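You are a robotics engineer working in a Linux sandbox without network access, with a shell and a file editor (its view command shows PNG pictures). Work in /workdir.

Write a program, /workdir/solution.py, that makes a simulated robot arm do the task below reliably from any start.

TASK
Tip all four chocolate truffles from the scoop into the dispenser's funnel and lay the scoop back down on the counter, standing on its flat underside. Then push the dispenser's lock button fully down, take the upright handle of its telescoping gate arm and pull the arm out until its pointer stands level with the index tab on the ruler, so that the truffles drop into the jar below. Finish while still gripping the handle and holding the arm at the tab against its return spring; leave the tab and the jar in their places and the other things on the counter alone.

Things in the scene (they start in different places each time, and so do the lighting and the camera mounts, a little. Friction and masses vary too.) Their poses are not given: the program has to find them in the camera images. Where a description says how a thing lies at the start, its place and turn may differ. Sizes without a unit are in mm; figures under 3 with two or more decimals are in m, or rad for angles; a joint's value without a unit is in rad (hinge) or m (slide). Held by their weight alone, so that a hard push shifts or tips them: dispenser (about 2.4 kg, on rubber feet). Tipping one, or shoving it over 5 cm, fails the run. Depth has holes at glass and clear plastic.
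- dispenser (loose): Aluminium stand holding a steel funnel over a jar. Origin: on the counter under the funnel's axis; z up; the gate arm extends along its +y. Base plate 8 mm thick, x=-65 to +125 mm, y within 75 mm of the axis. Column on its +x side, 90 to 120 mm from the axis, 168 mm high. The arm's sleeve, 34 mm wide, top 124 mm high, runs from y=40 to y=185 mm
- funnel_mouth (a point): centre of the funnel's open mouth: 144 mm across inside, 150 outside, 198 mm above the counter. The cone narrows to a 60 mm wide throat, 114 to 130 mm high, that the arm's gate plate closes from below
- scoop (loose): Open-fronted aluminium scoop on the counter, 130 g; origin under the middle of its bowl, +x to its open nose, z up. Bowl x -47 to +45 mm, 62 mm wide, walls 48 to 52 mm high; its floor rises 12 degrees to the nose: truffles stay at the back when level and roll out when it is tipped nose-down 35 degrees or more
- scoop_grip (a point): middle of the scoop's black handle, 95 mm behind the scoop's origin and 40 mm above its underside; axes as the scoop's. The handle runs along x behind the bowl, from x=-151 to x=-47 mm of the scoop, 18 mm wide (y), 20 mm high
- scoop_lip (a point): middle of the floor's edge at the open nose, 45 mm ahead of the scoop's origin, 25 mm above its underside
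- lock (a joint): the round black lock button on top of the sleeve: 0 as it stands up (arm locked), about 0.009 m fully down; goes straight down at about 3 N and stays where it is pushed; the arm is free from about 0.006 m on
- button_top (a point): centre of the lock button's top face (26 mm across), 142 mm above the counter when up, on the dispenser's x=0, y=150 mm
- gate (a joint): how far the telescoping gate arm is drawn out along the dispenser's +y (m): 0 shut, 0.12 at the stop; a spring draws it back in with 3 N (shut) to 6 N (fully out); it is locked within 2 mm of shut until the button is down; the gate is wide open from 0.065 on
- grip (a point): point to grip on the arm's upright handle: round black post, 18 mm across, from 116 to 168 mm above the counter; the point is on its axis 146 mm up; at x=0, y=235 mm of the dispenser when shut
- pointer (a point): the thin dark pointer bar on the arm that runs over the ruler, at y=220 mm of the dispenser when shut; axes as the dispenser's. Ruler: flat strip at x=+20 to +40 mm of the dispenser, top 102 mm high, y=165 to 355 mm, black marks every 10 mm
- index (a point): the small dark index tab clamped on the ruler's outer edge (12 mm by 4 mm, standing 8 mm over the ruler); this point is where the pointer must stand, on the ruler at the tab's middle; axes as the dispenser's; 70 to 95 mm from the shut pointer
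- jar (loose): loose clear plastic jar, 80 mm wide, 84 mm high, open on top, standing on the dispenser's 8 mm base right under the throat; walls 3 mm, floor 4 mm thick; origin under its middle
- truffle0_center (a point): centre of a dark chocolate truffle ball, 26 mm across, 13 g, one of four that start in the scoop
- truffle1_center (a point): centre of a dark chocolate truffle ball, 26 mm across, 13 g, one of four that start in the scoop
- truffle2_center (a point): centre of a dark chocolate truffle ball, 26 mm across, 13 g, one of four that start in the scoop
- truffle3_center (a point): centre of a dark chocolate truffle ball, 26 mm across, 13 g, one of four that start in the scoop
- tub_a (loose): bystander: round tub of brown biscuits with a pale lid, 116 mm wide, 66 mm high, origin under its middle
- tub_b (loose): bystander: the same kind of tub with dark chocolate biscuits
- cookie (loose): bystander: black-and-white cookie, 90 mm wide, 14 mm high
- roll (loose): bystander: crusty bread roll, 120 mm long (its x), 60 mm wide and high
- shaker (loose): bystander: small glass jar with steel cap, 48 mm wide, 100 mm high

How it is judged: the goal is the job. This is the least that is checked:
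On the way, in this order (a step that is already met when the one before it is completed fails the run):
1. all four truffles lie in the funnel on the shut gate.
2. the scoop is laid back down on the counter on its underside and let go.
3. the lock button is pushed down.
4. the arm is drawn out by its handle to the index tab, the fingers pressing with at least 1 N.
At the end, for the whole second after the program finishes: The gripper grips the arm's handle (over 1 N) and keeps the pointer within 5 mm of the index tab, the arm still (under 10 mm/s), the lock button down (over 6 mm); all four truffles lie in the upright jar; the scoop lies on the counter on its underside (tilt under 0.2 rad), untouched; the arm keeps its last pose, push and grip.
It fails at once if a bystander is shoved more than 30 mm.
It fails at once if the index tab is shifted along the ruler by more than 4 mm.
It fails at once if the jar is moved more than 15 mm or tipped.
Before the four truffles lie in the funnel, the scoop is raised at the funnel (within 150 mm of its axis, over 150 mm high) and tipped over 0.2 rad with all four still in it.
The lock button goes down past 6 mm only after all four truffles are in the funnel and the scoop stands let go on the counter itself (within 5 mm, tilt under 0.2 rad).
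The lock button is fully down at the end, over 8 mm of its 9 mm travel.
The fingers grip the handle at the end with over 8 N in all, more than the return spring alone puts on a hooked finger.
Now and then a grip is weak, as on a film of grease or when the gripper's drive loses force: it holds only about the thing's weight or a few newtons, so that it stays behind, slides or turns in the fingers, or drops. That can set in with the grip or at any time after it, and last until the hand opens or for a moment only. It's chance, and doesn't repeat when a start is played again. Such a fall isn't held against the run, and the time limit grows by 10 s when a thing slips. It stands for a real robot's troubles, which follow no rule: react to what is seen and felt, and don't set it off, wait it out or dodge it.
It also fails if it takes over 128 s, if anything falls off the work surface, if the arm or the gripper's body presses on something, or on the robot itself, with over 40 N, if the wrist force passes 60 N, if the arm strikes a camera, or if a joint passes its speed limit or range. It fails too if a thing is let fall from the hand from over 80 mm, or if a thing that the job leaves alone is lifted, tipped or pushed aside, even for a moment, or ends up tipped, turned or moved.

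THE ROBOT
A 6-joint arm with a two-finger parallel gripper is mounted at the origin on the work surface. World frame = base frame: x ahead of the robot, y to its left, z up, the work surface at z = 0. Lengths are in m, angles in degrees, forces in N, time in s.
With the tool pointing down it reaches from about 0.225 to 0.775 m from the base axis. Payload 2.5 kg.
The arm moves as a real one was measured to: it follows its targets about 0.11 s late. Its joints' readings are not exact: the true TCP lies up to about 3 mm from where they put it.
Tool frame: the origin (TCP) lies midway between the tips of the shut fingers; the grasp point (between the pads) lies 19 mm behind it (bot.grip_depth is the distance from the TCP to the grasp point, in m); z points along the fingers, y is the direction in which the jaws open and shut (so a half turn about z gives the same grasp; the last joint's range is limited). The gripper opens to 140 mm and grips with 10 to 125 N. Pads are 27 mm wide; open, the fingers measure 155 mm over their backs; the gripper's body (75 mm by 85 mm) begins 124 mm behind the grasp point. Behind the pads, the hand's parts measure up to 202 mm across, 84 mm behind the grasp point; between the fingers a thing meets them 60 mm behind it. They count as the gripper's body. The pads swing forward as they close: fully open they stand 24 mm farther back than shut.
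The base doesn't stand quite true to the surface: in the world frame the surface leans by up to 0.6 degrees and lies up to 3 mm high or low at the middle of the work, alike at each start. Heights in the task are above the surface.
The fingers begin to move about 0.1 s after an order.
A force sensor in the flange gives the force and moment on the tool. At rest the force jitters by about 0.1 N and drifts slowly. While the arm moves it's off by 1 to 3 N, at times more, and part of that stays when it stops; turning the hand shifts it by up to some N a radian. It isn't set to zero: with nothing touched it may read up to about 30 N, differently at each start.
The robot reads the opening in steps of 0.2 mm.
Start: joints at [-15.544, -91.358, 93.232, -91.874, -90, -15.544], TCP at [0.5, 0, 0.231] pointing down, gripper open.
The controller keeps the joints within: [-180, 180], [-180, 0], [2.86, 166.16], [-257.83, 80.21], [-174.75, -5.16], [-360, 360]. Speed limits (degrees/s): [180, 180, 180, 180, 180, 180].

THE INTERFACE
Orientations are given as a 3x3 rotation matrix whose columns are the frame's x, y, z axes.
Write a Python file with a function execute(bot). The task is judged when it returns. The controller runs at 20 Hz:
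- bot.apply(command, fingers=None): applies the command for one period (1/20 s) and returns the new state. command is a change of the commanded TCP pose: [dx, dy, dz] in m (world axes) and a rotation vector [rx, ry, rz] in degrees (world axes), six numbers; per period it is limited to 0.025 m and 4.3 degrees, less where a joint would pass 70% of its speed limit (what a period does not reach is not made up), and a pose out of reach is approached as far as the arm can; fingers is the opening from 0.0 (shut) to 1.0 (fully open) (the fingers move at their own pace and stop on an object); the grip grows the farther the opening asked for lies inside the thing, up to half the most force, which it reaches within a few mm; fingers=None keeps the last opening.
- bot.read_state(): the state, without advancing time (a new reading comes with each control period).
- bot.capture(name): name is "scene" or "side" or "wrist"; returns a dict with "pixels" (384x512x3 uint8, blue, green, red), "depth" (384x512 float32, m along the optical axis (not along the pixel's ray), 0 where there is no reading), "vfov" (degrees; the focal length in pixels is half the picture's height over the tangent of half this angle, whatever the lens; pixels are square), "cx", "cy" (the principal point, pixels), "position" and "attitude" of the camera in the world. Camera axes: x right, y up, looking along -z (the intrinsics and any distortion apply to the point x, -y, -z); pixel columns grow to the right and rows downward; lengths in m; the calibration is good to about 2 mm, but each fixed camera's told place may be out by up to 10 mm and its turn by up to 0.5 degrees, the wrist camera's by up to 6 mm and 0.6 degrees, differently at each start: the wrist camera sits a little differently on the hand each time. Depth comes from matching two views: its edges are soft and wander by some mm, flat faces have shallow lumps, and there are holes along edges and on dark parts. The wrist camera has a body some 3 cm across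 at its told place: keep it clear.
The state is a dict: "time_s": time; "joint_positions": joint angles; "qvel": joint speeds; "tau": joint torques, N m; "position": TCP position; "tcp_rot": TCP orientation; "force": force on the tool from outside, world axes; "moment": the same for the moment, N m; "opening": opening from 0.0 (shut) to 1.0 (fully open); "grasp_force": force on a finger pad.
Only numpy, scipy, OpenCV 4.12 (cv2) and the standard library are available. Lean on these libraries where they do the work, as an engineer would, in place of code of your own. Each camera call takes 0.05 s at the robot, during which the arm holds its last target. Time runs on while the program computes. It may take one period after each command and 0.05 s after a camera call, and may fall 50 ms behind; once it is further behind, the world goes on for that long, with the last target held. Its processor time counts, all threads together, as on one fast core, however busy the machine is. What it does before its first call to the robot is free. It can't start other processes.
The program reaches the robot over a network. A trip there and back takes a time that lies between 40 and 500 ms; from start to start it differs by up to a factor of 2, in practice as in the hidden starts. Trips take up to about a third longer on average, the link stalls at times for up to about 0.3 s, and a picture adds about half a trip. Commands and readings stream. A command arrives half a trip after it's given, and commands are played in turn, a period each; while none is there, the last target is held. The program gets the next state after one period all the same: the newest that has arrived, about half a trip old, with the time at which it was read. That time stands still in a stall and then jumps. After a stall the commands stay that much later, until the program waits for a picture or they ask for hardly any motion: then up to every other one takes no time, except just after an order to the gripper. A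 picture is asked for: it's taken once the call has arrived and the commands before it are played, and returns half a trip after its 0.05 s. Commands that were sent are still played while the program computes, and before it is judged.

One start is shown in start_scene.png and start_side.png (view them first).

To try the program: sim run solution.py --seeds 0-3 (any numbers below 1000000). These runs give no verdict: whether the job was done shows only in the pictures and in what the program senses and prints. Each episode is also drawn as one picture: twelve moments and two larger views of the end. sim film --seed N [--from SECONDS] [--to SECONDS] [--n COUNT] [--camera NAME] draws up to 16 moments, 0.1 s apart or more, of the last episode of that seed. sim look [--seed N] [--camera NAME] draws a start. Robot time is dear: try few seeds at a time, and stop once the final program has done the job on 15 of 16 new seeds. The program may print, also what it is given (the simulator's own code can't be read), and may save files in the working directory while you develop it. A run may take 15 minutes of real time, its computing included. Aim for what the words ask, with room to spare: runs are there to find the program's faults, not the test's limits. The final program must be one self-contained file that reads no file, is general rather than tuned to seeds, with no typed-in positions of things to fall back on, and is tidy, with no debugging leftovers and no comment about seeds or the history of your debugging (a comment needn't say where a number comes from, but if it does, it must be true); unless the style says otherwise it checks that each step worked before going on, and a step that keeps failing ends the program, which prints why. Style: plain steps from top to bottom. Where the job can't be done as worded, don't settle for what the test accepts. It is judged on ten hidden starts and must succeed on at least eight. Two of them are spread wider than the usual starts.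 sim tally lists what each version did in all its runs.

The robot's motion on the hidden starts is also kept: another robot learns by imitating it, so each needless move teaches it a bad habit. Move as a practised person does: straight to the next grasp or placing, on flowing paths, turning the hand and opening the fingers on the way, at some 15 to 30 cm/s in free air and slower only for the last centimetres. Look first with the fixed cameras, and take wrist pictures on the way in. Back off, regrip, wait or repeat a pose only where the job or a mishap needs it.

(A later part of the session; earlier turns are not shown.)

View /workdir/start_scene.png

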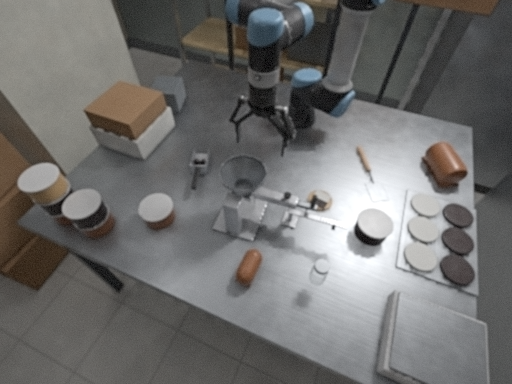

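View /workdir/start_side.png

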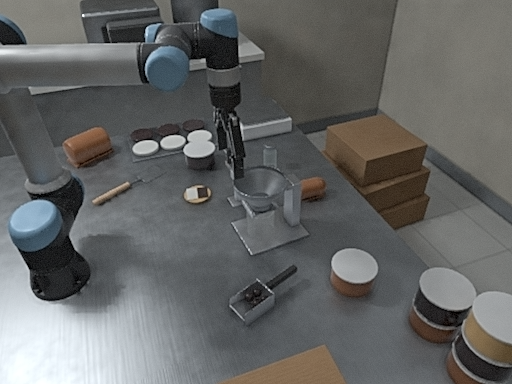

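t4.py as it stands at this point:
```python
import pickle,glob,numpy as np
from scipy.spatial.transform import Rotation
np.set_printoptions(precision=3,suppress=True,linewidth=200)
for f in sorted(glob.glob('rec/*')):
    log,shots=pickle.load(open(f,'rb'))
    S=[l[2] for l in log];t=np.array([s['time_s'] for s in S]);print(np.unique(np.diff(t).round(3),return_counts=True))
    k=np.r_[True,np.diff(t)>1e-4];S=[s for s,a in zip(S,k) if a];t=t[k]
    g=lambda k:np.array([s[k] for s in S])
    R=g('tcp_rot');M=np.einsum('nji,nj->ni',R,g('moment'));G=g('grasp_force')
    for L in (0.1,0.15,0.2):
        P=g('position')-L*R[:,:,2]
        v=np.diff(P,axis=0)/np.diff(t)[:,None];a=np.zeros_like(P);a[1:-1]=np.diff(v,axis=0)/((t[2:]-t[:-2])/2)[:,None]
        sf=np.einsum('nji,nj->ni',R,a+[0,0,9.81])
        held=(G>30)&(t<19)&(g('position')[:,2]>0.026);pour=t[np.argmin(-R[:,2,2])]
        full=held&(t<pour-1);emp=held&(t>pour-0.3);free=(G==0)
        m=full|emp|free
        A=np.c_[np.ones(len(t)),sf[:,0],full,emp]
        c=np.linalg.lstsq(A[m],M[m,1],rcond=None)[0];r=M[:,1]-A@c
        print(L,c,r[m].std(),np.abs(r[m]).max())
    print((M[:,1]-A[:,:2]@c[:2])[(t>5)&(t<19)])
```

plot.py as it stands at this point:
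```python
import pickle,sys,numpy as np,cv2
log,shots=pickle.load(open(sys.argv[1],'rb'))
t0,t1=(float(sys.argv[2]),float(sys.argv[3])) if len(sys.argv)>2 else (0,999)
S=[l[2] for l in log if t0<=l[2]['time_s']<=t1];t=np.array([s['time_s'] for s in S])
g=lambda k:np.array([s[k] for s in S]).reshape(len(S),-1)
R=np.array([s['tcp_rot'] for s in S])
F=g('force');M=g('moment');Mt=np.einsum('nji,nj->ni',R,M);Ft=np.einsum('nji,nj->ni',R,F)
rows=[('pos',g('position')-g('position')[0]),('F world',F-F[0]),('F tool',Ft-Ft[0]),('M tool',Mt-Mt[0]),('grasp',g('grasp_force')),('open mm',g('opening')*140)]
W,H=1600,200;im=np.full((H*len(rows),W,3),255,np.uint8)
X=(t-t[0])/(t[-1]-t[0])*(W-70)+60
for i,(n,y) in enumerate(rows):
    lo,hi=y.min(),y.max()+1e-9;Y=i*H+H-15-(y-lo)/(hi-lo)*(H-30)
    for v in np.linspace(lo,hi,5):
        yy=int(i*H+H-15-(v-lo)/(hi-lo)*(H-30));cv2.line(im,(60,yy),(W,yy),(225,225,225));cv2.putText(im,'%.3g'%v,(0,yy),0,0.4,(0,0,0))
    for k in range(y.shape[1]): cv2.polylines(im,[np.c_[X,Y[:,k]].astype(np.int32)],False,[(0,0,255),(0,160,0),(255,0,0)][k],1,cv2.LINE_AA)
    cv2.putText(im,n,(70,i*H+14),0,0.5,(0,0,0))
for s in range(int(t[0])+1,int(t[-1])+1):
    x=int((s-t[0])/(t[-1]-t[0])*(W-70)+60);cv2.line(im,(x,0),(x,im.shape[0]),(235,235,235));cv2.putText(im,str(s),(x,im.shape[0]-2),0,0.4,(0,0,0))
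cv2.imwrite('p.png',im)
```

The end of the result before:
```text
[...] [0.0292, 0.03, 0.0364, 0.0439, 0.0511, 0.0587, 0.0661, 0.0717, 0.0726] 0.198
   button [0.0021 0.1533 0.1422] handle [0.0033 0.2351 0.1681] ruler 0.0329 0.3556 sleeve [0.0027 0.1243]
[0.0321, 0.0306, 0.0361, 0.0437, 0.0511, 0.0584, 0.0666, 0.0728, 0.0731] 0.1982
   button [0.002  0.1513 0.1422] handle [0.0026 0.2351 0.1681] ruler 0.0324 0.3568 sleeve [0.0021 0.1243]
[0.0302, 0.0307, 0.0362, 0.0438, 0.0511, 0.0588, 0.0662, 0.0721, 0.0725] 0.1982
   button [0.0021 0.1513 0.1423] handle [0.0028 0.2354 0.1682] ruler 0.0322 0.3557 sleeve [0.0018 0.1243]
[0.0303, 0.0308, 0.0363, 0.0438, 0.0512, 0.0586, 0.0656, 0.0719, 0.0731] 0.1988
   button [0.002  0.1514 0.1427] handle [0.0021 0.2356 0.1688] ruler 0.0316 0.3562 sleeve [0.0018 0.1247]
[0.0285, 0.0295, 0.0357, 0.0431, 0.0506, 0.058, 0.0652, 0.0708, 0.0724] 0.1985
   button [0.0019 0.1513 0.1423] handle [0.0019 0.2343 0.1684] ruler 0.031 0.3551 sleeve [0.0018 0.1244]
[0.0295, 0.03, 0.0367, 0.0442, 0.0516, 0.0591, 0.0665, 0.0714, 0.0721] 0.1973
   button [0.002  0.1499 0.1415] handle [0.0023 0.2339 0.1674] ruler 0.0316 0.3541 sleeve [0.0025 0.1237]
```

```bash
cd /workdir; cat > inj.txt <<'E'


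class _Inj(_Rec):
    """Development only: loosens the grip to imitate a weak one."""
    CASES = __CASES__
    def apply(s, c, fingers=None):
        if not hasattr(s, 'z'):
            s.z = 0.231; s.f = 1.0; s.on = None; s.done = False; s.tipped = False; s.n = 0; s.y = 0
            s.case = s.CASES.get(int(s.shots[0][1]['position'][0] * 1e6)); print('CASE', s.case)
        s.z += c[2]; s.y += c[1]
        if fingers is not None: s.f = fingers
        st = s.b.read_state()
        if st['tcp_rot'][2, 2] > -0.8: s.tipped = True
        if s.case and not s.done:
            phase, z, ticks, gap, grease = s.case
            if s.on is None and s.f == 0 and {'grip': s.z < 0.04, 'up': st['grasp_force'] > 30 and s.z > z and not s.tipped,
                 'tilt': st['tcp_rot'][2, 2] > -z, 'down': s.tipped and s.z < z, 'gate': s.tipped and st['grasp_force'] > 30 and s.z > 0.11 and s.z < 0.15 and st['position'][1] > z}[phase]:
                s.on = 0; print('INJECT', st['time_s'])
            if s.on is not None:
                s.on += 1
                if s.on > ticks or s.f > 0.15: s.done = True; fingers = s.f
                else: fingers = gap / 140
        st = _Rec.apply(s, c, fingers)
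        if s.case and s.on is not None and s.case[4] and (not s.done or s.n < 12):
            s.n += s.done
            if 0.09 < st['opening'] < 0.14: st = dict(st, grasp_force=61.0)
        return st
_Rec0 = _Rec
def execute(bot):
    import pickle, time, os
    r = _Inj(bot)
    try:
        _execute(r)
    finally:
        name = 'rec/%d_%d.pkl' % (time.time() % 1e6, r.shots[0][1]['position'][0] * 1e6)
        print('REC', name)
        pickle.dump((r.log, r.shots), open(name, 'wb'))
E
mkinj(){ cat solution.py rec.txt inj.txt | sed "s/__CASES__/$1/" > dev.py; }
mkdir -p nom; mv rec/* nom/
mkinj "{1108219:('up',0.12,999,17.5,0),1108740:('up',0.15,5,17.7,1),1105874:('down',0.2,999,17.5,1),1098426:('grip',0,999,17.5,1)}"
sim run dev.py --seeds 2-5 | grep -v "ball\|rest"
```

```text
seed 2: ran (11.26 s, 0.31 s of it while the program computed)
  peaks (forces smoothed over 0.04 s; joint_speed as a share of its limit): {'wrist_N': 3.35, 'joint_speed': 0.19}
  printed:
    cal [[-0.0056, 0.0011, 0.0014], [-0.0045, 0.001, 0.003]]
    survey [ 0.5471 -0.0328  0.    ] -2.8 [ 0.5466 -0.0437  0.0039] 0.67578125 [ 0.5204 -0.1981  0.    ] -178.7
    CASE ('up', 0.12, 999, 17.5, 0)
    scoop [ 0.5156 -0.207   0.0022] -179.1 0.9711191335740073 lane [ 0.004 -0.011  0.07 ]
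    closed True 0.015438 63.37647199630737
    INJECT 6.1333
    SLIP carry 6.5333 [ 0.60523256 -0.21622701  0.13260238] 0.017596 10.399493873119354 [0.12839313 0.12325901 0.11918844 0.12823088 0.1189536  0.12354864
     0.12640912 0.07043259]
    REC rec/214484_1108219.pkl
seed 3: ran (17.63 s, 0.42 s of it while the program computed)
  peaks (forces smoothed over 0.04 s; joint_speed as a share of its limit): {'wrist_N': 14.97, 'joint_speed': 0.51}
  printed:
    cal [[-0.0005, 0.0004, 0.0007], [-0.0007, 0.0003, -0.0019]]
    survey [ 0.4675 -0.1487  0.    ] 7.4 [ 0.466  -0.1495  0.0025] 0.7792207792207793 [ 0.4666 -0.3032  0.    ] -179.6
    CASE ('up', 0.15, 5, 17.7, 1)
    scoop [ 0.4647 -0.303   0.0021] -179.9 0.9792452830188679 lane [ 0.004 -0.007  0.07 ]
    closed True 0.015438 63.349857330322266
    INJECT 6.925
    SLIP return 12.725 [ 0.55089362 -0.30478855  0.0506917 ] 0.015438 62.59982228279114 [ 0.07745791  0.08565703  0.06311196  0.11708559  0.28682489 -0.00054844
     -0.16619344 -0.24723803]
    REC rec/214493_1108740.pkl
seed 4: ran (24.77 s, 0.61 s of it while the program computed)
  peaks (forces smoothed over 0.04 s; joint_speed as a share of its limit): {'wrist_N': 11.07, 'joint_speed': 0.48}
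  printed:
    cal [[0.0013, 0.0, 0.0047], [0.0002, 0.0005, 0.0046]]
    survey [0.4896 0.0119 0.    ] -4.1 [0.493  0.0144 0.0041] 0.6607495069033531 [ 0.4873 -0.1733  0.    ] 178.4
    CASE ('down', 0.2, 999, 17.5, 1)
    scoop [ 0.4927 -0.1703  0.0025] 177.9 0.9813432835820896 lane [0.   0.   0.07]
    closed True 0.015438 63.40516448020935
    INJECT 11.0667
    disp [0.4959 0.0135 0.0041] -2.73 0.797244094488189 truffles 7
      ruler 149 45 55 0.3101 0.3108 0.2205 0.102
    scoop again 0.9054054054054054
    pressed 0.1287 [0.0002 0.1501 0.1303] [-1.8  0.9  7.2]
    closed True 0.015106 60.8270915877074
      ruler 255 92 85 0.3153 0.3141 0.3098 0.1016
    END 0.0043 0.015106 61.29879659274593
    REC rec/214507_1105874.pkl
seed 5: ran (16.19 s, 0.38 s of it while the program computed)
  peaks (forces smoothed over 0.04 s; joint_speed as a share of its limit): {'wrist_N': 7.42, 'joint_speed': 0.5}
  printed:
    cal [[0.0033, 0.0018, 0.0027], [0.0039, 0.0015, 0.0046]]
    survey [0.4921 0.0086 0.    ] 0.1 [0.4914 0.0115 0.0036] 0.690522243713733 [ 0.4875 -0.1597  0.    ] -176.3
    CASE ('grip', 0, 999, 17.5, 1)
    scoop [ 0.4895 -0.1593  0.0023] -176.5 0.9725806451612903 lane [0.   0.   0.07]
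    INJECT 4.325
    closed True 0.018758 61.0
    SLIP return 11.55 [ 0.57440244 -0.1542733   0.06676809] 0.017762 61.0 [ 0.08778913  0.08017837  0.06831088  0.08783421  0.12436493 -0.12540395
     -0.01436639 -0.03809537]
    REC rec/214488_1098426.pkl
seed 2 drawn, picture: /workdir/pics/film_22_2.png
seed 3 drawn, picture: /workdir/pics/film_22_3.png
seed 4 drawn, picture: /workdir/pics/film_22_4.png
seed 5 drawn, picture: /workdir/pics/film_22_5.png
4 run
```

```bash
cd /workdir; mkinj(){ cat solution.py rec.txt inj.txt | sed "s/__CASES__/$1/" > dev.py; }
mkinj "{1108219:('up',0.12,999,18.3,0),1108740:('up',0.15,3,18.2,1),1105874:('down',0.2,999,18.3,1),1098426:('up',0.2,999,18.1,1)}"
sim run dev.py --seeds 2-5 | grep -v "ball\|rest\|cal\|survey"
```

```text
seed 2: ran (11.23 s, 0.33 s of it while the program computed)
  peaks (forces smoothed over 0.04 s; joint_speed as a share of its limit): {'wrist_N': 3.43, 'joint_speed': 0.19}
  printed:
    CASE ('up', 0.12, 999, 18.3, 0)
    scoop [ 0.5156 -0.2076  0.0027] -178.6 0.9822064056939501 lane [ 0.004 -0.011  0.07 ]
    closed True 0.015438 63.35164546966553
    INJECT 6.1583
    SLIP carry 6.5083 [ 0.6048779  -0.21614665  0.12227528] 0.017263999999999998 20.979466438293457 [0.12749124 0.11739008 0.12170852 0.1242158  0.11701524 0.12392074
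     0.1255654  0.14061352]
    REC rec/214542_1108219.pkl
seed 3: ran (12.33 s, 0.36 s of it while the program computed)
  peaks (forces smoothed over 0.04 s; joint_speed as a share of its limit): {'wrist_N': 4.11, 'joint_speed': 0.2}
  printed:
    CASE ('up', 0.15, 3, 18.2, 1)
    scoop [ 0.4647 -0.3031  0.0017] -179.8 0.9814126394052045 lane [ 0.004 -0.007  0.07 ]
    closed True 0.015438 63.386192321777344
    INJECT 6.8667
    SLIP carry 7.4167 [ 0.55341767 -0.31013702  0.18031082] 0.013445999999999998 61.0 [ 0.13984757  0.1459358   0.14023605  0.14382935  0.13158622 -0.03431065
     -0.11376331 -0.01679562]
    REC rec/214547_1108740.pkl
seed 4: ran (16.42 s, 0.33 s of it while the program computed)
  peaks (forces smoothed over 0.04 s; joint_speed as a share of its limit): {'wrist_N': 3.31, 'joint_speed': 0.48}
  printed:
    CASE ('down', 0.2, 999, 18.3, 1)
    scoop [ 0.4925 -0.1699  0.0018] 177.8 0.9834558823529411 lane [0.   0.   0.07]
    closed True 0.015438 63.4239935874939
    INJECT 10.8583
    SLIP return 11.4583 [ 0.5846041  -0.16237981  0.14882632] 0.01826 61.0 [ 0.07437388  0.07397258  0.09257759  0.07431263  0.05854266  0.00158976
     -0.02813685  0.01701019]
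    REC rec/214549_1105874.pkl
seed 5: stopped at 11.67 s: the force at the wrist passed 60 N (11.67 s, 0.27 s of it while the program computed)
  peaks (forces smoothed over 0.04 s; joint_speed as a share of its limit): {'wrist_N': 62.51, 'joint_speed': 0.5}
  printed:
    CASE ('up', 0.2, 999, 18.1, 1)
    scoop [ 0.4892 -0.1584  0.0028] -176.9 0.9769357495881383 lane [0.   0.   0.07]
    closed True 0.015438 63.35934519767761
    INJECT 6.1583
    SLIP return 11.4833 [ 0.57409001 -0.15382585  0.06679492] 0.018094 61.0 [ 0.038379   -0.00546053  0.04863205  0.03782269  0.04565578  0.02172298
     -0.01270073  0.0100761 ]
    REC rec/214542_1098426.pkl
seed 2 drawn, picture: /workdir/pics/film_26_2.png
seed 3 drawn, picture: /workdir/pics/film_26_3.png
seed 4 drawn, picture: /workdir/pics/film_26_4.png
seed 5 drawn, picture: /workdir/pics/film_26_5.png
4 run
```

```bash
cd /workdir; python3 - <<'E'
import pickle,cv2,numpy as np
rows=[]
for f in ['214542_1108219','214547_1108740','214549_1105874','214488_1098426','214493_1108740']:
    log,shots=pickle.load(open(f'rec/{f}.pkl','rb'))
    rows.append(np.hstack([s[1]['pixels'] for s in shots[-3:]]))
cv2.imwrite('m.png',np.vstack(rows))
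E
sim film --seed 5 --from 6 --to 11.7 --n 16 --camera side
```

View /workdir/m.png

```text
picture: /workdir/pics/part_0_5.png
```

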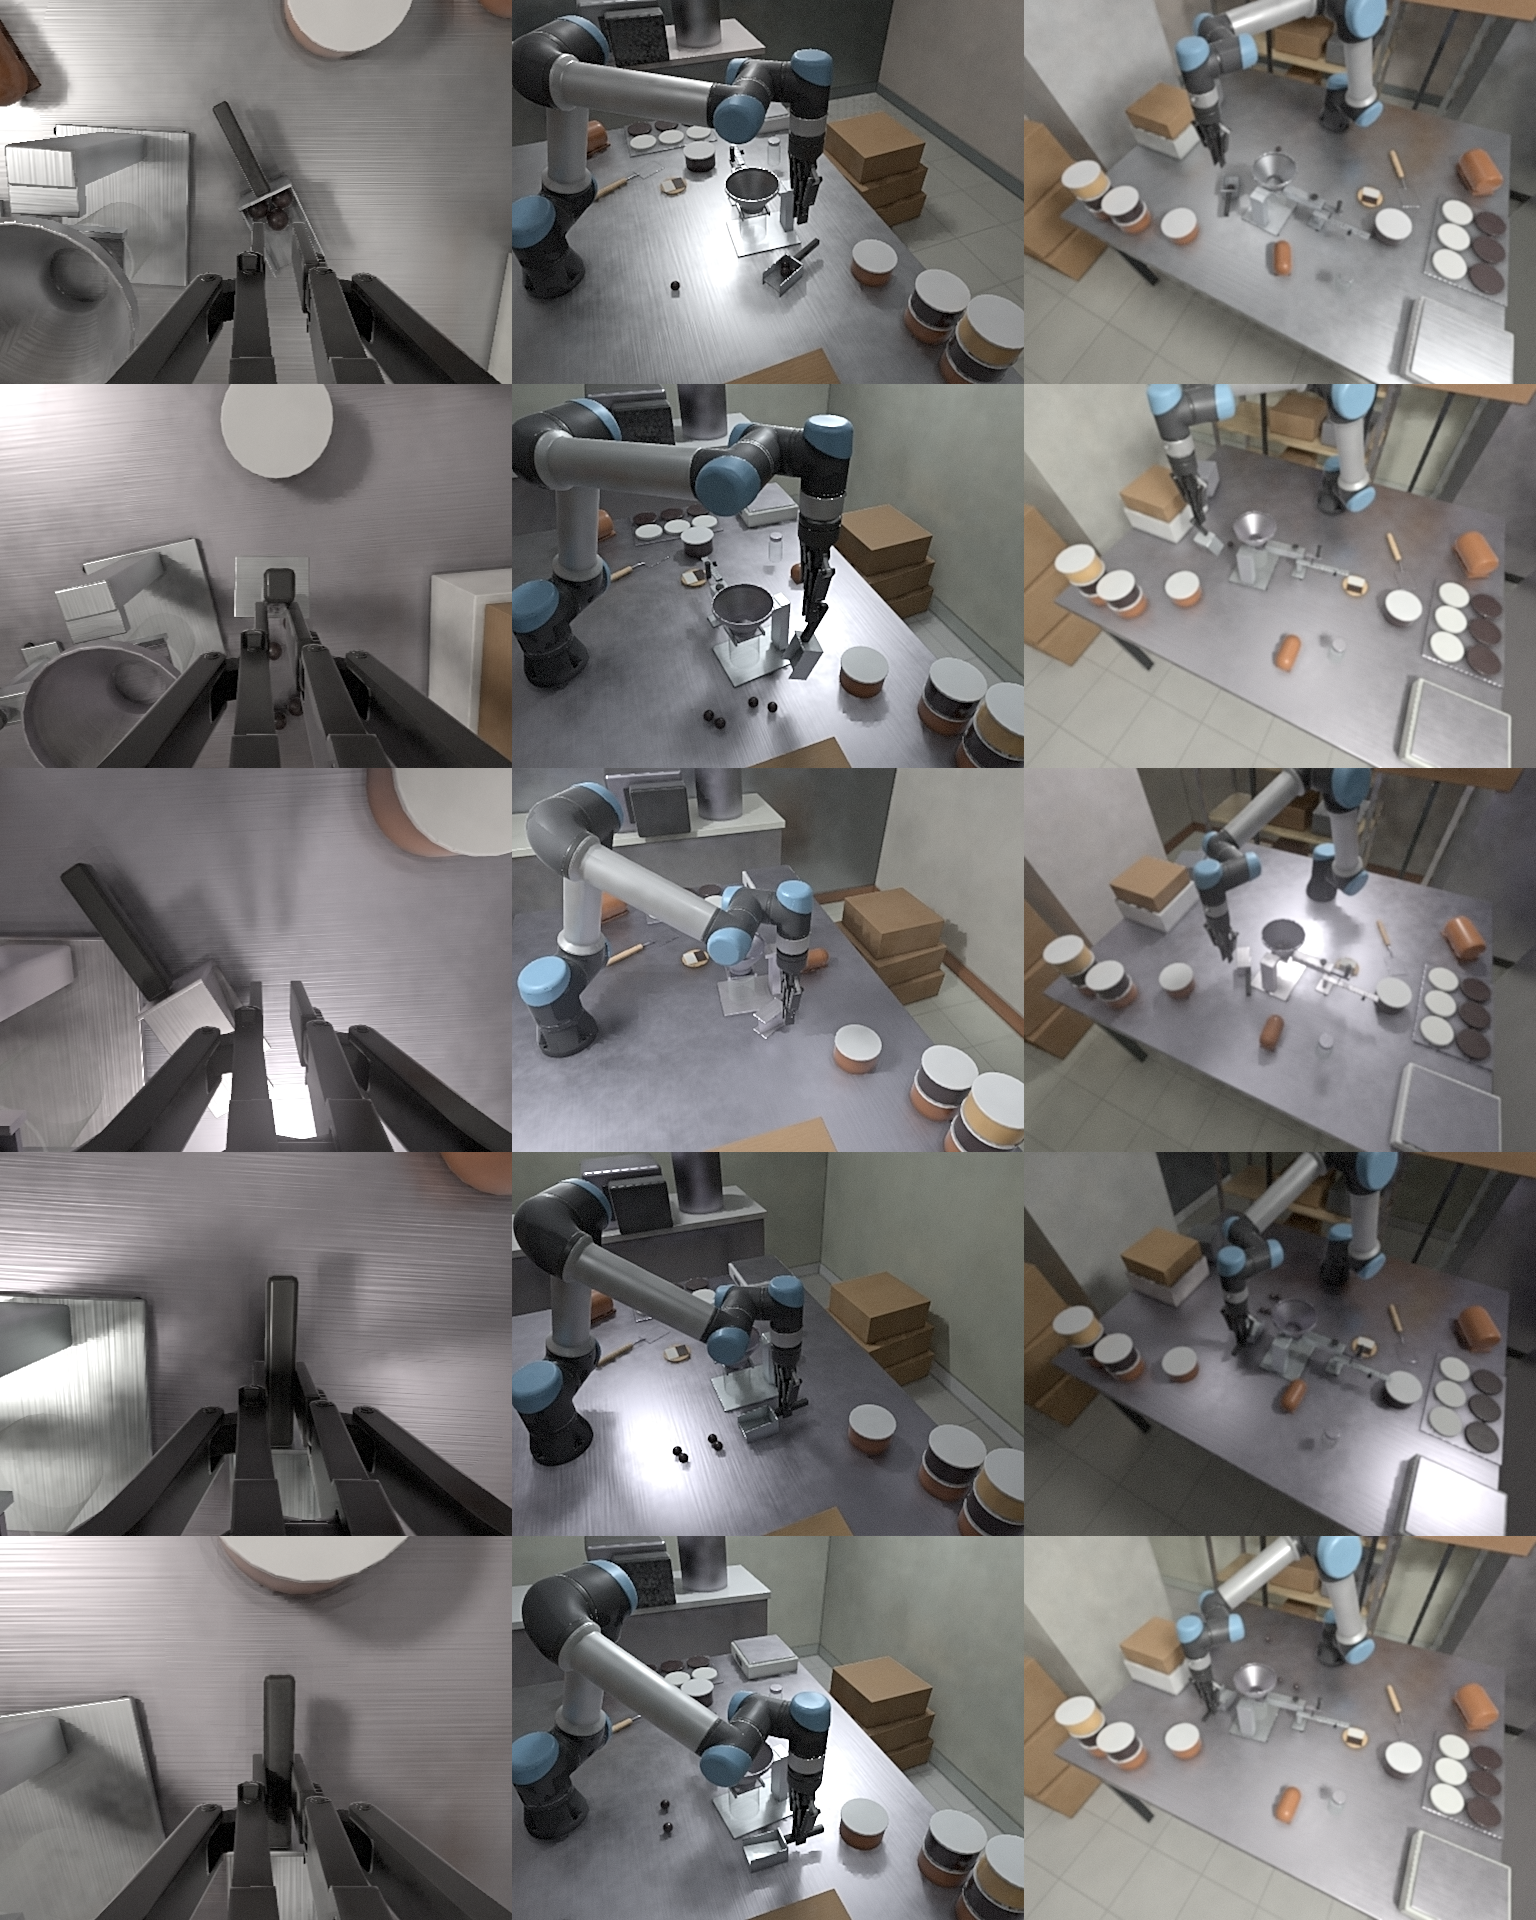

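```bash
cd /workdir; cat > t4.py <<'E'
import pickle,glob,numpy as np
np.set_printoptions(precision=3,suppress=True,linewidth=200)
for f in sorted(glob.glob('nom/*'))+['rec/214488_1098426.pkl','rec/214493_1108740.pkl','rec/214542_1098426.pkl']:
    log,shots=pickle.load(open(f,'rb'))
    S=[l[2] for l in log];t=np.array([s['time_s'] for s in S])
    k=np.r_[True,np.diff(t)>1e-4];S=[s for s,a in zip(S,k) if a];t=t[k]
    g=lambda k:np.array([s[k] for s in S])
    R=g('tcp_rot');M=np.einsum('nji,nj->ni',R,g('moment'));G=g('grasp_force')
    P=g('position')-0.12*R[:,:,2]
    v=np.diff(P,axis=0)/np.diff(t)[:,None];a=np.zeros_like(P);a[1:-1]=np.diff(v,axis=0)/((t[2:]-t[:-2])/2)[:,None]
    al=np.einsum('nji,nj->ni',R,a);gx=R[:,2,0]*9.81
    pour=t[np.argmin(-R[:,2,2])] if R[:,2,2].max()>-.7 else 99
    up=np.convolve(R[:,2,2]<-0.9995,np.ones(3),'same')==3
    held=(G>30)&(t<pour+4.5)&(g('position')[:,2]>0.028)
    full=held&(t<pour)&up;emp=held&(t>pour)&up;free=(G==0)
    m=full|emp|free
    A=np.c_[np.ones(len(t)),al[:,0],full,emp]
    c=np.linalg.lstsq(A[m],M[m,1],rcond=None)[0]
    r=M[:,1]+0.2*al[:,0]+0.28*gx;r-=np.median(r[free&(t<6)][-8:])
    mm=lambda x:np.convolve(x,np.ones(4)/4,'valid')
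    print(f,c,'full',np.array([r[full].min(),mm(r[full]).min(),r[full].max()]),'emp',np.array([r[emp].min(),mm(r[emp]).min(),r[emp].max()]),'open',np.ptp(g('opening')[held]*140).round(2),'G',np.ptp(G[held]).round(2), 'stalls',np.sum(~k))
    if 'rec' in f: print(r[full],r[emp])
E
python3 t4.py
```

```text
nom/214280_1098426.pkl [ 0.152 -0.306  0.188  0.139] full [0.103 0.138 0.565] emp [0.045 0.069 0.515] open 0.0 G 0.27 stalls 0
nom/214281_1105874.pkl [-0.3   -0.183  0.11   0.075] full [0.084 0.089 0.137] emp [0.046 0.055 0.096] open 0.0 G 0.24 stalls 0
nom/214283_1108219.pkl [ 0.021 -0.218  0.112  0.077] full [0.086 0.09  0.164] emp [0.059 0.061 0.119] open 0.0 G 0.37 stalls 0
nom/214288_1108740.pkl [ 0.056 -0.228  0.127  0.076] full [-0.041  0.081  0.164] emp [-0.396 -0.092  0.136] open 1.16 G 27.77 stalls 0
nom/214330_1083441.pkl [ 0.119 -0.274  0.235  0.203] full [0.131 0.138 0.257] emp [0.096 0.104 0.245] open 0.0 G 0.19 stalls 0
nom/214330_1092766.pkl [-0.202 -0.18   0.095  0.055] full [0.107 0.12  0.207] emp [0.074 0.085 0.155] open 0.0 G 0.21 stalls 2
nom/214334_1125871.pkl [-0.114 -0.203  0.135  0.093] full [0.121 0.132 0.153] emp [0.083 0.09  0.12 ] open 0.0 G 0.16 stalls 0
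nom/214338_1095323.pkl [ 0.125 -0.186  0.13   0.091] full [0.114 0.122 0.159] emp [0.078 0.085 0.118] open 0.0 G 0.26 stalls 0
Traceback (most recent call last):
  File "/workdir/t4.py", line 21, in <module>
    print(f,c,'full',np.array([r[full].min(),mm(r[full]).min(),r[full].max()]),'emp',np.array([r[emp].min(),mm(r[emp]).min(),r[emp].max()]),'open',np.ptp(g('opening')[held]*140).round(2),'G',np.ptp(G[held]).round(2), 'stalls',np.sum(~k))
                               ~~~~~~~~~~~^^
ValueError: zero-size array to reduction operation minimum which has no identity
```

```bash
cd /workdir; python3 plot.py nom/214280_1098426.pkl 2 15; cp p.png m.png; python3 plot.py nom/214330_1083441.pkl 2 16
```

View /workdir/m.png

View /workdir/p.png

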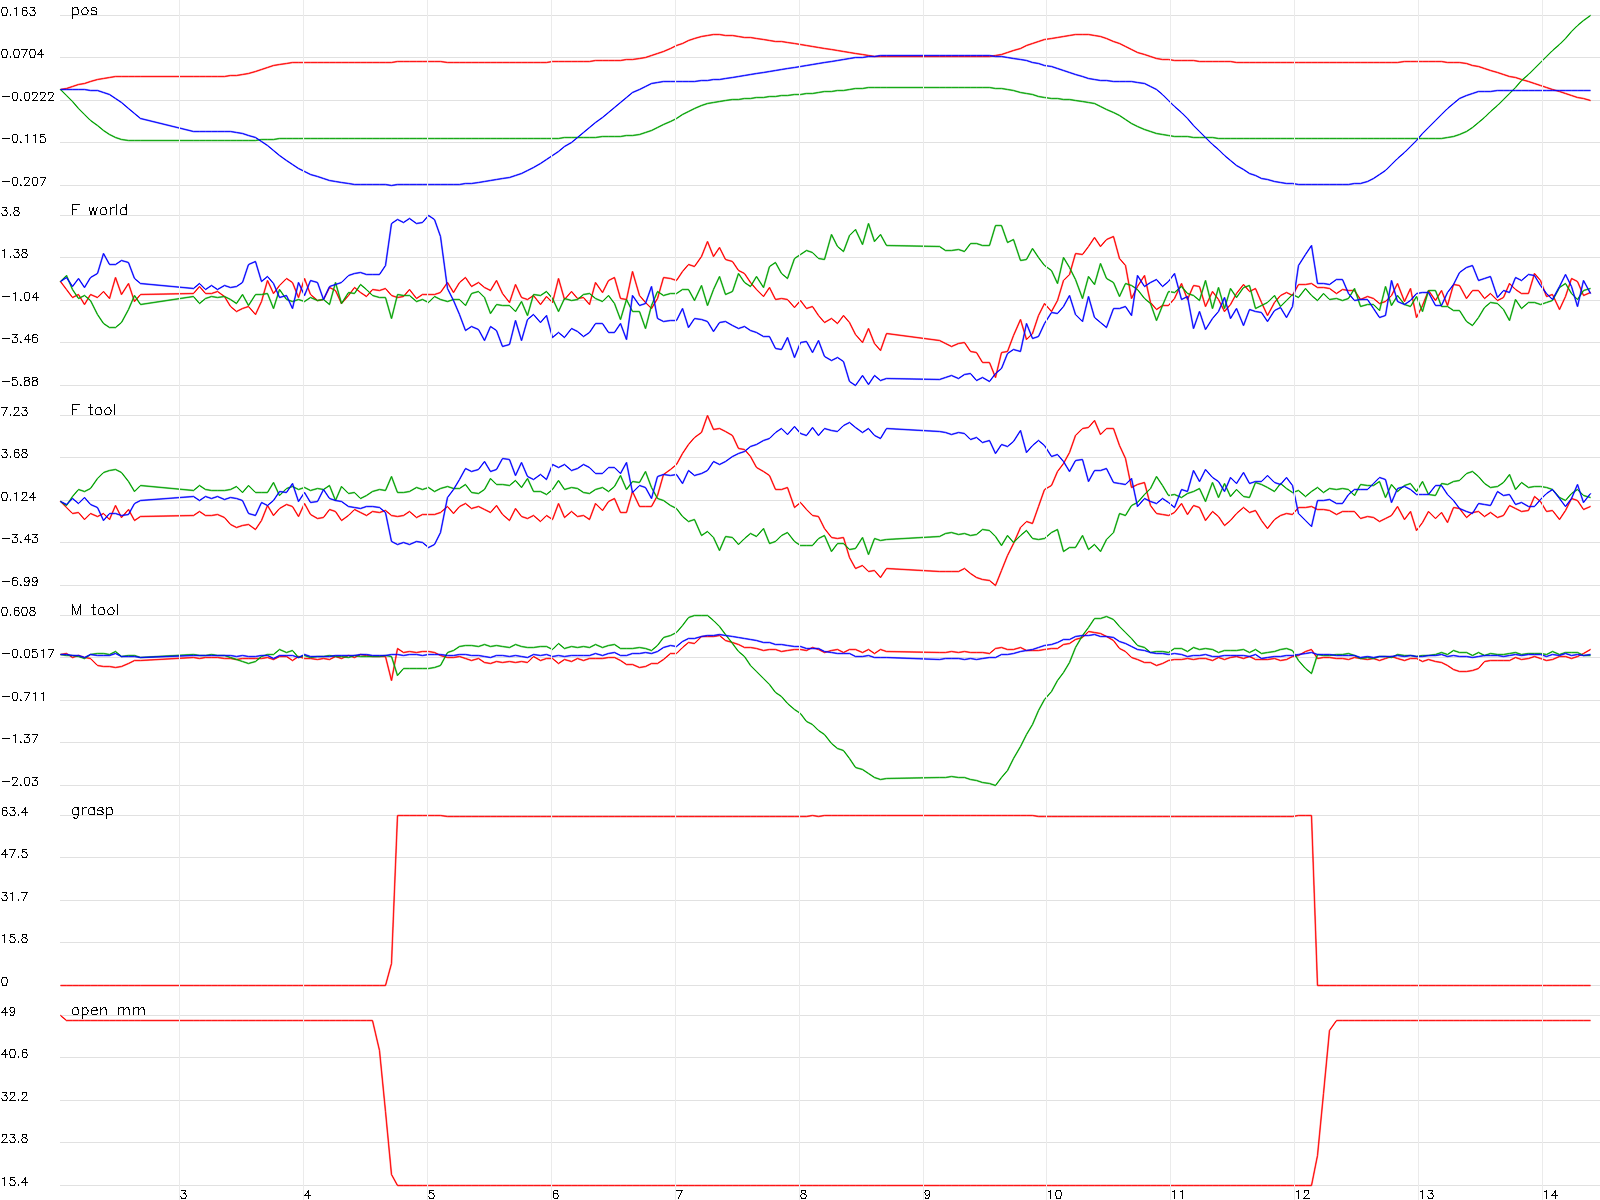

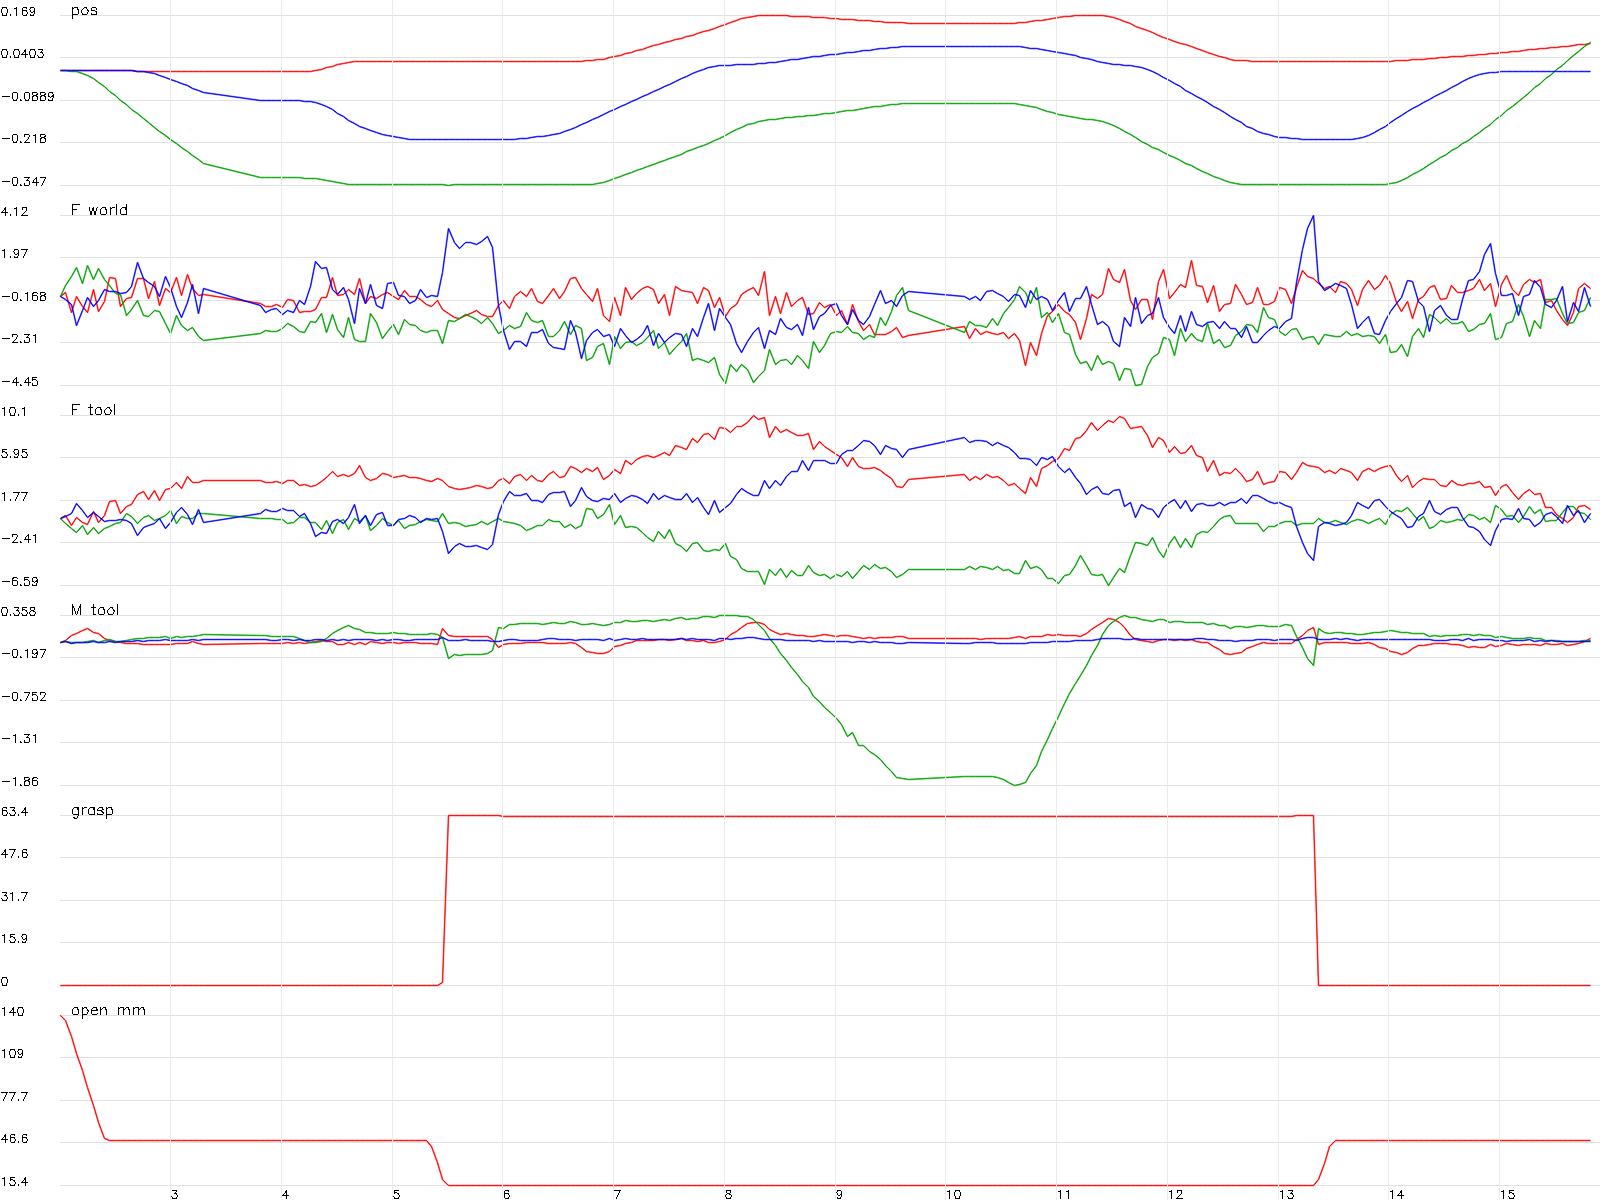

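```bash
cd /workdir; python3 - <<'E'
s=open('t4.py').read()
s=s.replace("M=np.einsum('nji,nj->ni',R,g('moment'))","M=np.einsum('nji,nj->ni',R,g('moment')-g('moment')[:3].mean(0))").replace("t<pour+4.5","t<t[np.argmax((t>t[np.argmax(G>30)])&(G<1))]").replace("pour=t[np.argmin(-R[:,2,2])] if R[:,2,2].max()>-.7 else 99","pour=t[np.argmax(R[:,2,2])]").replace("held=(G>30)&(t<t[np.argmax((t>t[np.argmax(G>30)])&(G<1))])","end=(t>t[np.argmax(G>30)])&(G<1);held=(G>30)&(t<(t[np.argmax(end)] if end.any() else 99))").replace("+0.28*gx","+0.25*gx")
open('t4.py','w').write(s)
E
python3 t4.py
```

```text
nom/214280_1098426.pkl [ 0.01  -0.241  0.142  0.094] full [0.067 0.112 0.238] emp [0.045 0.069 0.224] open 0.0 G 0.27 stalls 0
nom/214281_1105874.pkl [ 0.016 -0.171  0.103  0.069] full [0.05  0.062 0.136] emp [0.032 0.045 0.096] open 0.0 G 0.24 stalls 0
nom/214283_1108219.pkl [ 0.    -0.264  0.126  0.091] full [0.099 0.103 0.283] emp [0.063 0.072 0.225] open 0.0 G 0.37 stalls 0
nom/214288_1108740.pkl [-0.007 -0.229  0.127  0.076] full [-0.041  0.081  0.167] emp [-0.396 -0.092  0.138] open 1.16 G 27.77 stalls 0
nom/214330_1083441.pkl [ 0.019 -0.222  0.172  0.14 ] full [0.131 0.138 0.2  ] emp [0.096 0.104 0.187] open 0.0 G 0.19 stalls 0
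nom/214330_1092766.pkl [-0.002 -0.286  0.199  0.162] full [0.146 0.159 0.318] emp [0.111 0.123 0.268] open 0.0 G 0.21 stalls 2
nom/214334_1125871.pkl [-0.002 -0.234  0.154  0.111] full [0.121 0.132 0.161] emp [0.084 0.091 0.124] open 0.0 G 0.16 stalls 0
nom/214338_1095323.pkl [ 0.004 -0.178  0.118  0.079] full [0.103 0.112 0.159] emp [0.068 0.075 0.118] open 0.0 G 0.26 stalls 0
Traceback (most recent call last):
  File "/workdir/t4.py", line 21, in <module>
    print(f,c,'full',np.array([r[full].min(),mm(r[full]).min(),r[full].max()]),'emp',np.array([r[emp].min(),mm(r[emp]).min(),r[emp].max()]),'open',np.ptp(g('opening')[held]*140).round(2),'G',np.ptp(G[held]).round(2), 'stalls',np.sum(~k))
                               ~~~~~~~~~~~^^
ValueError: zero-size array to reduction operation minimum which has no identity
```

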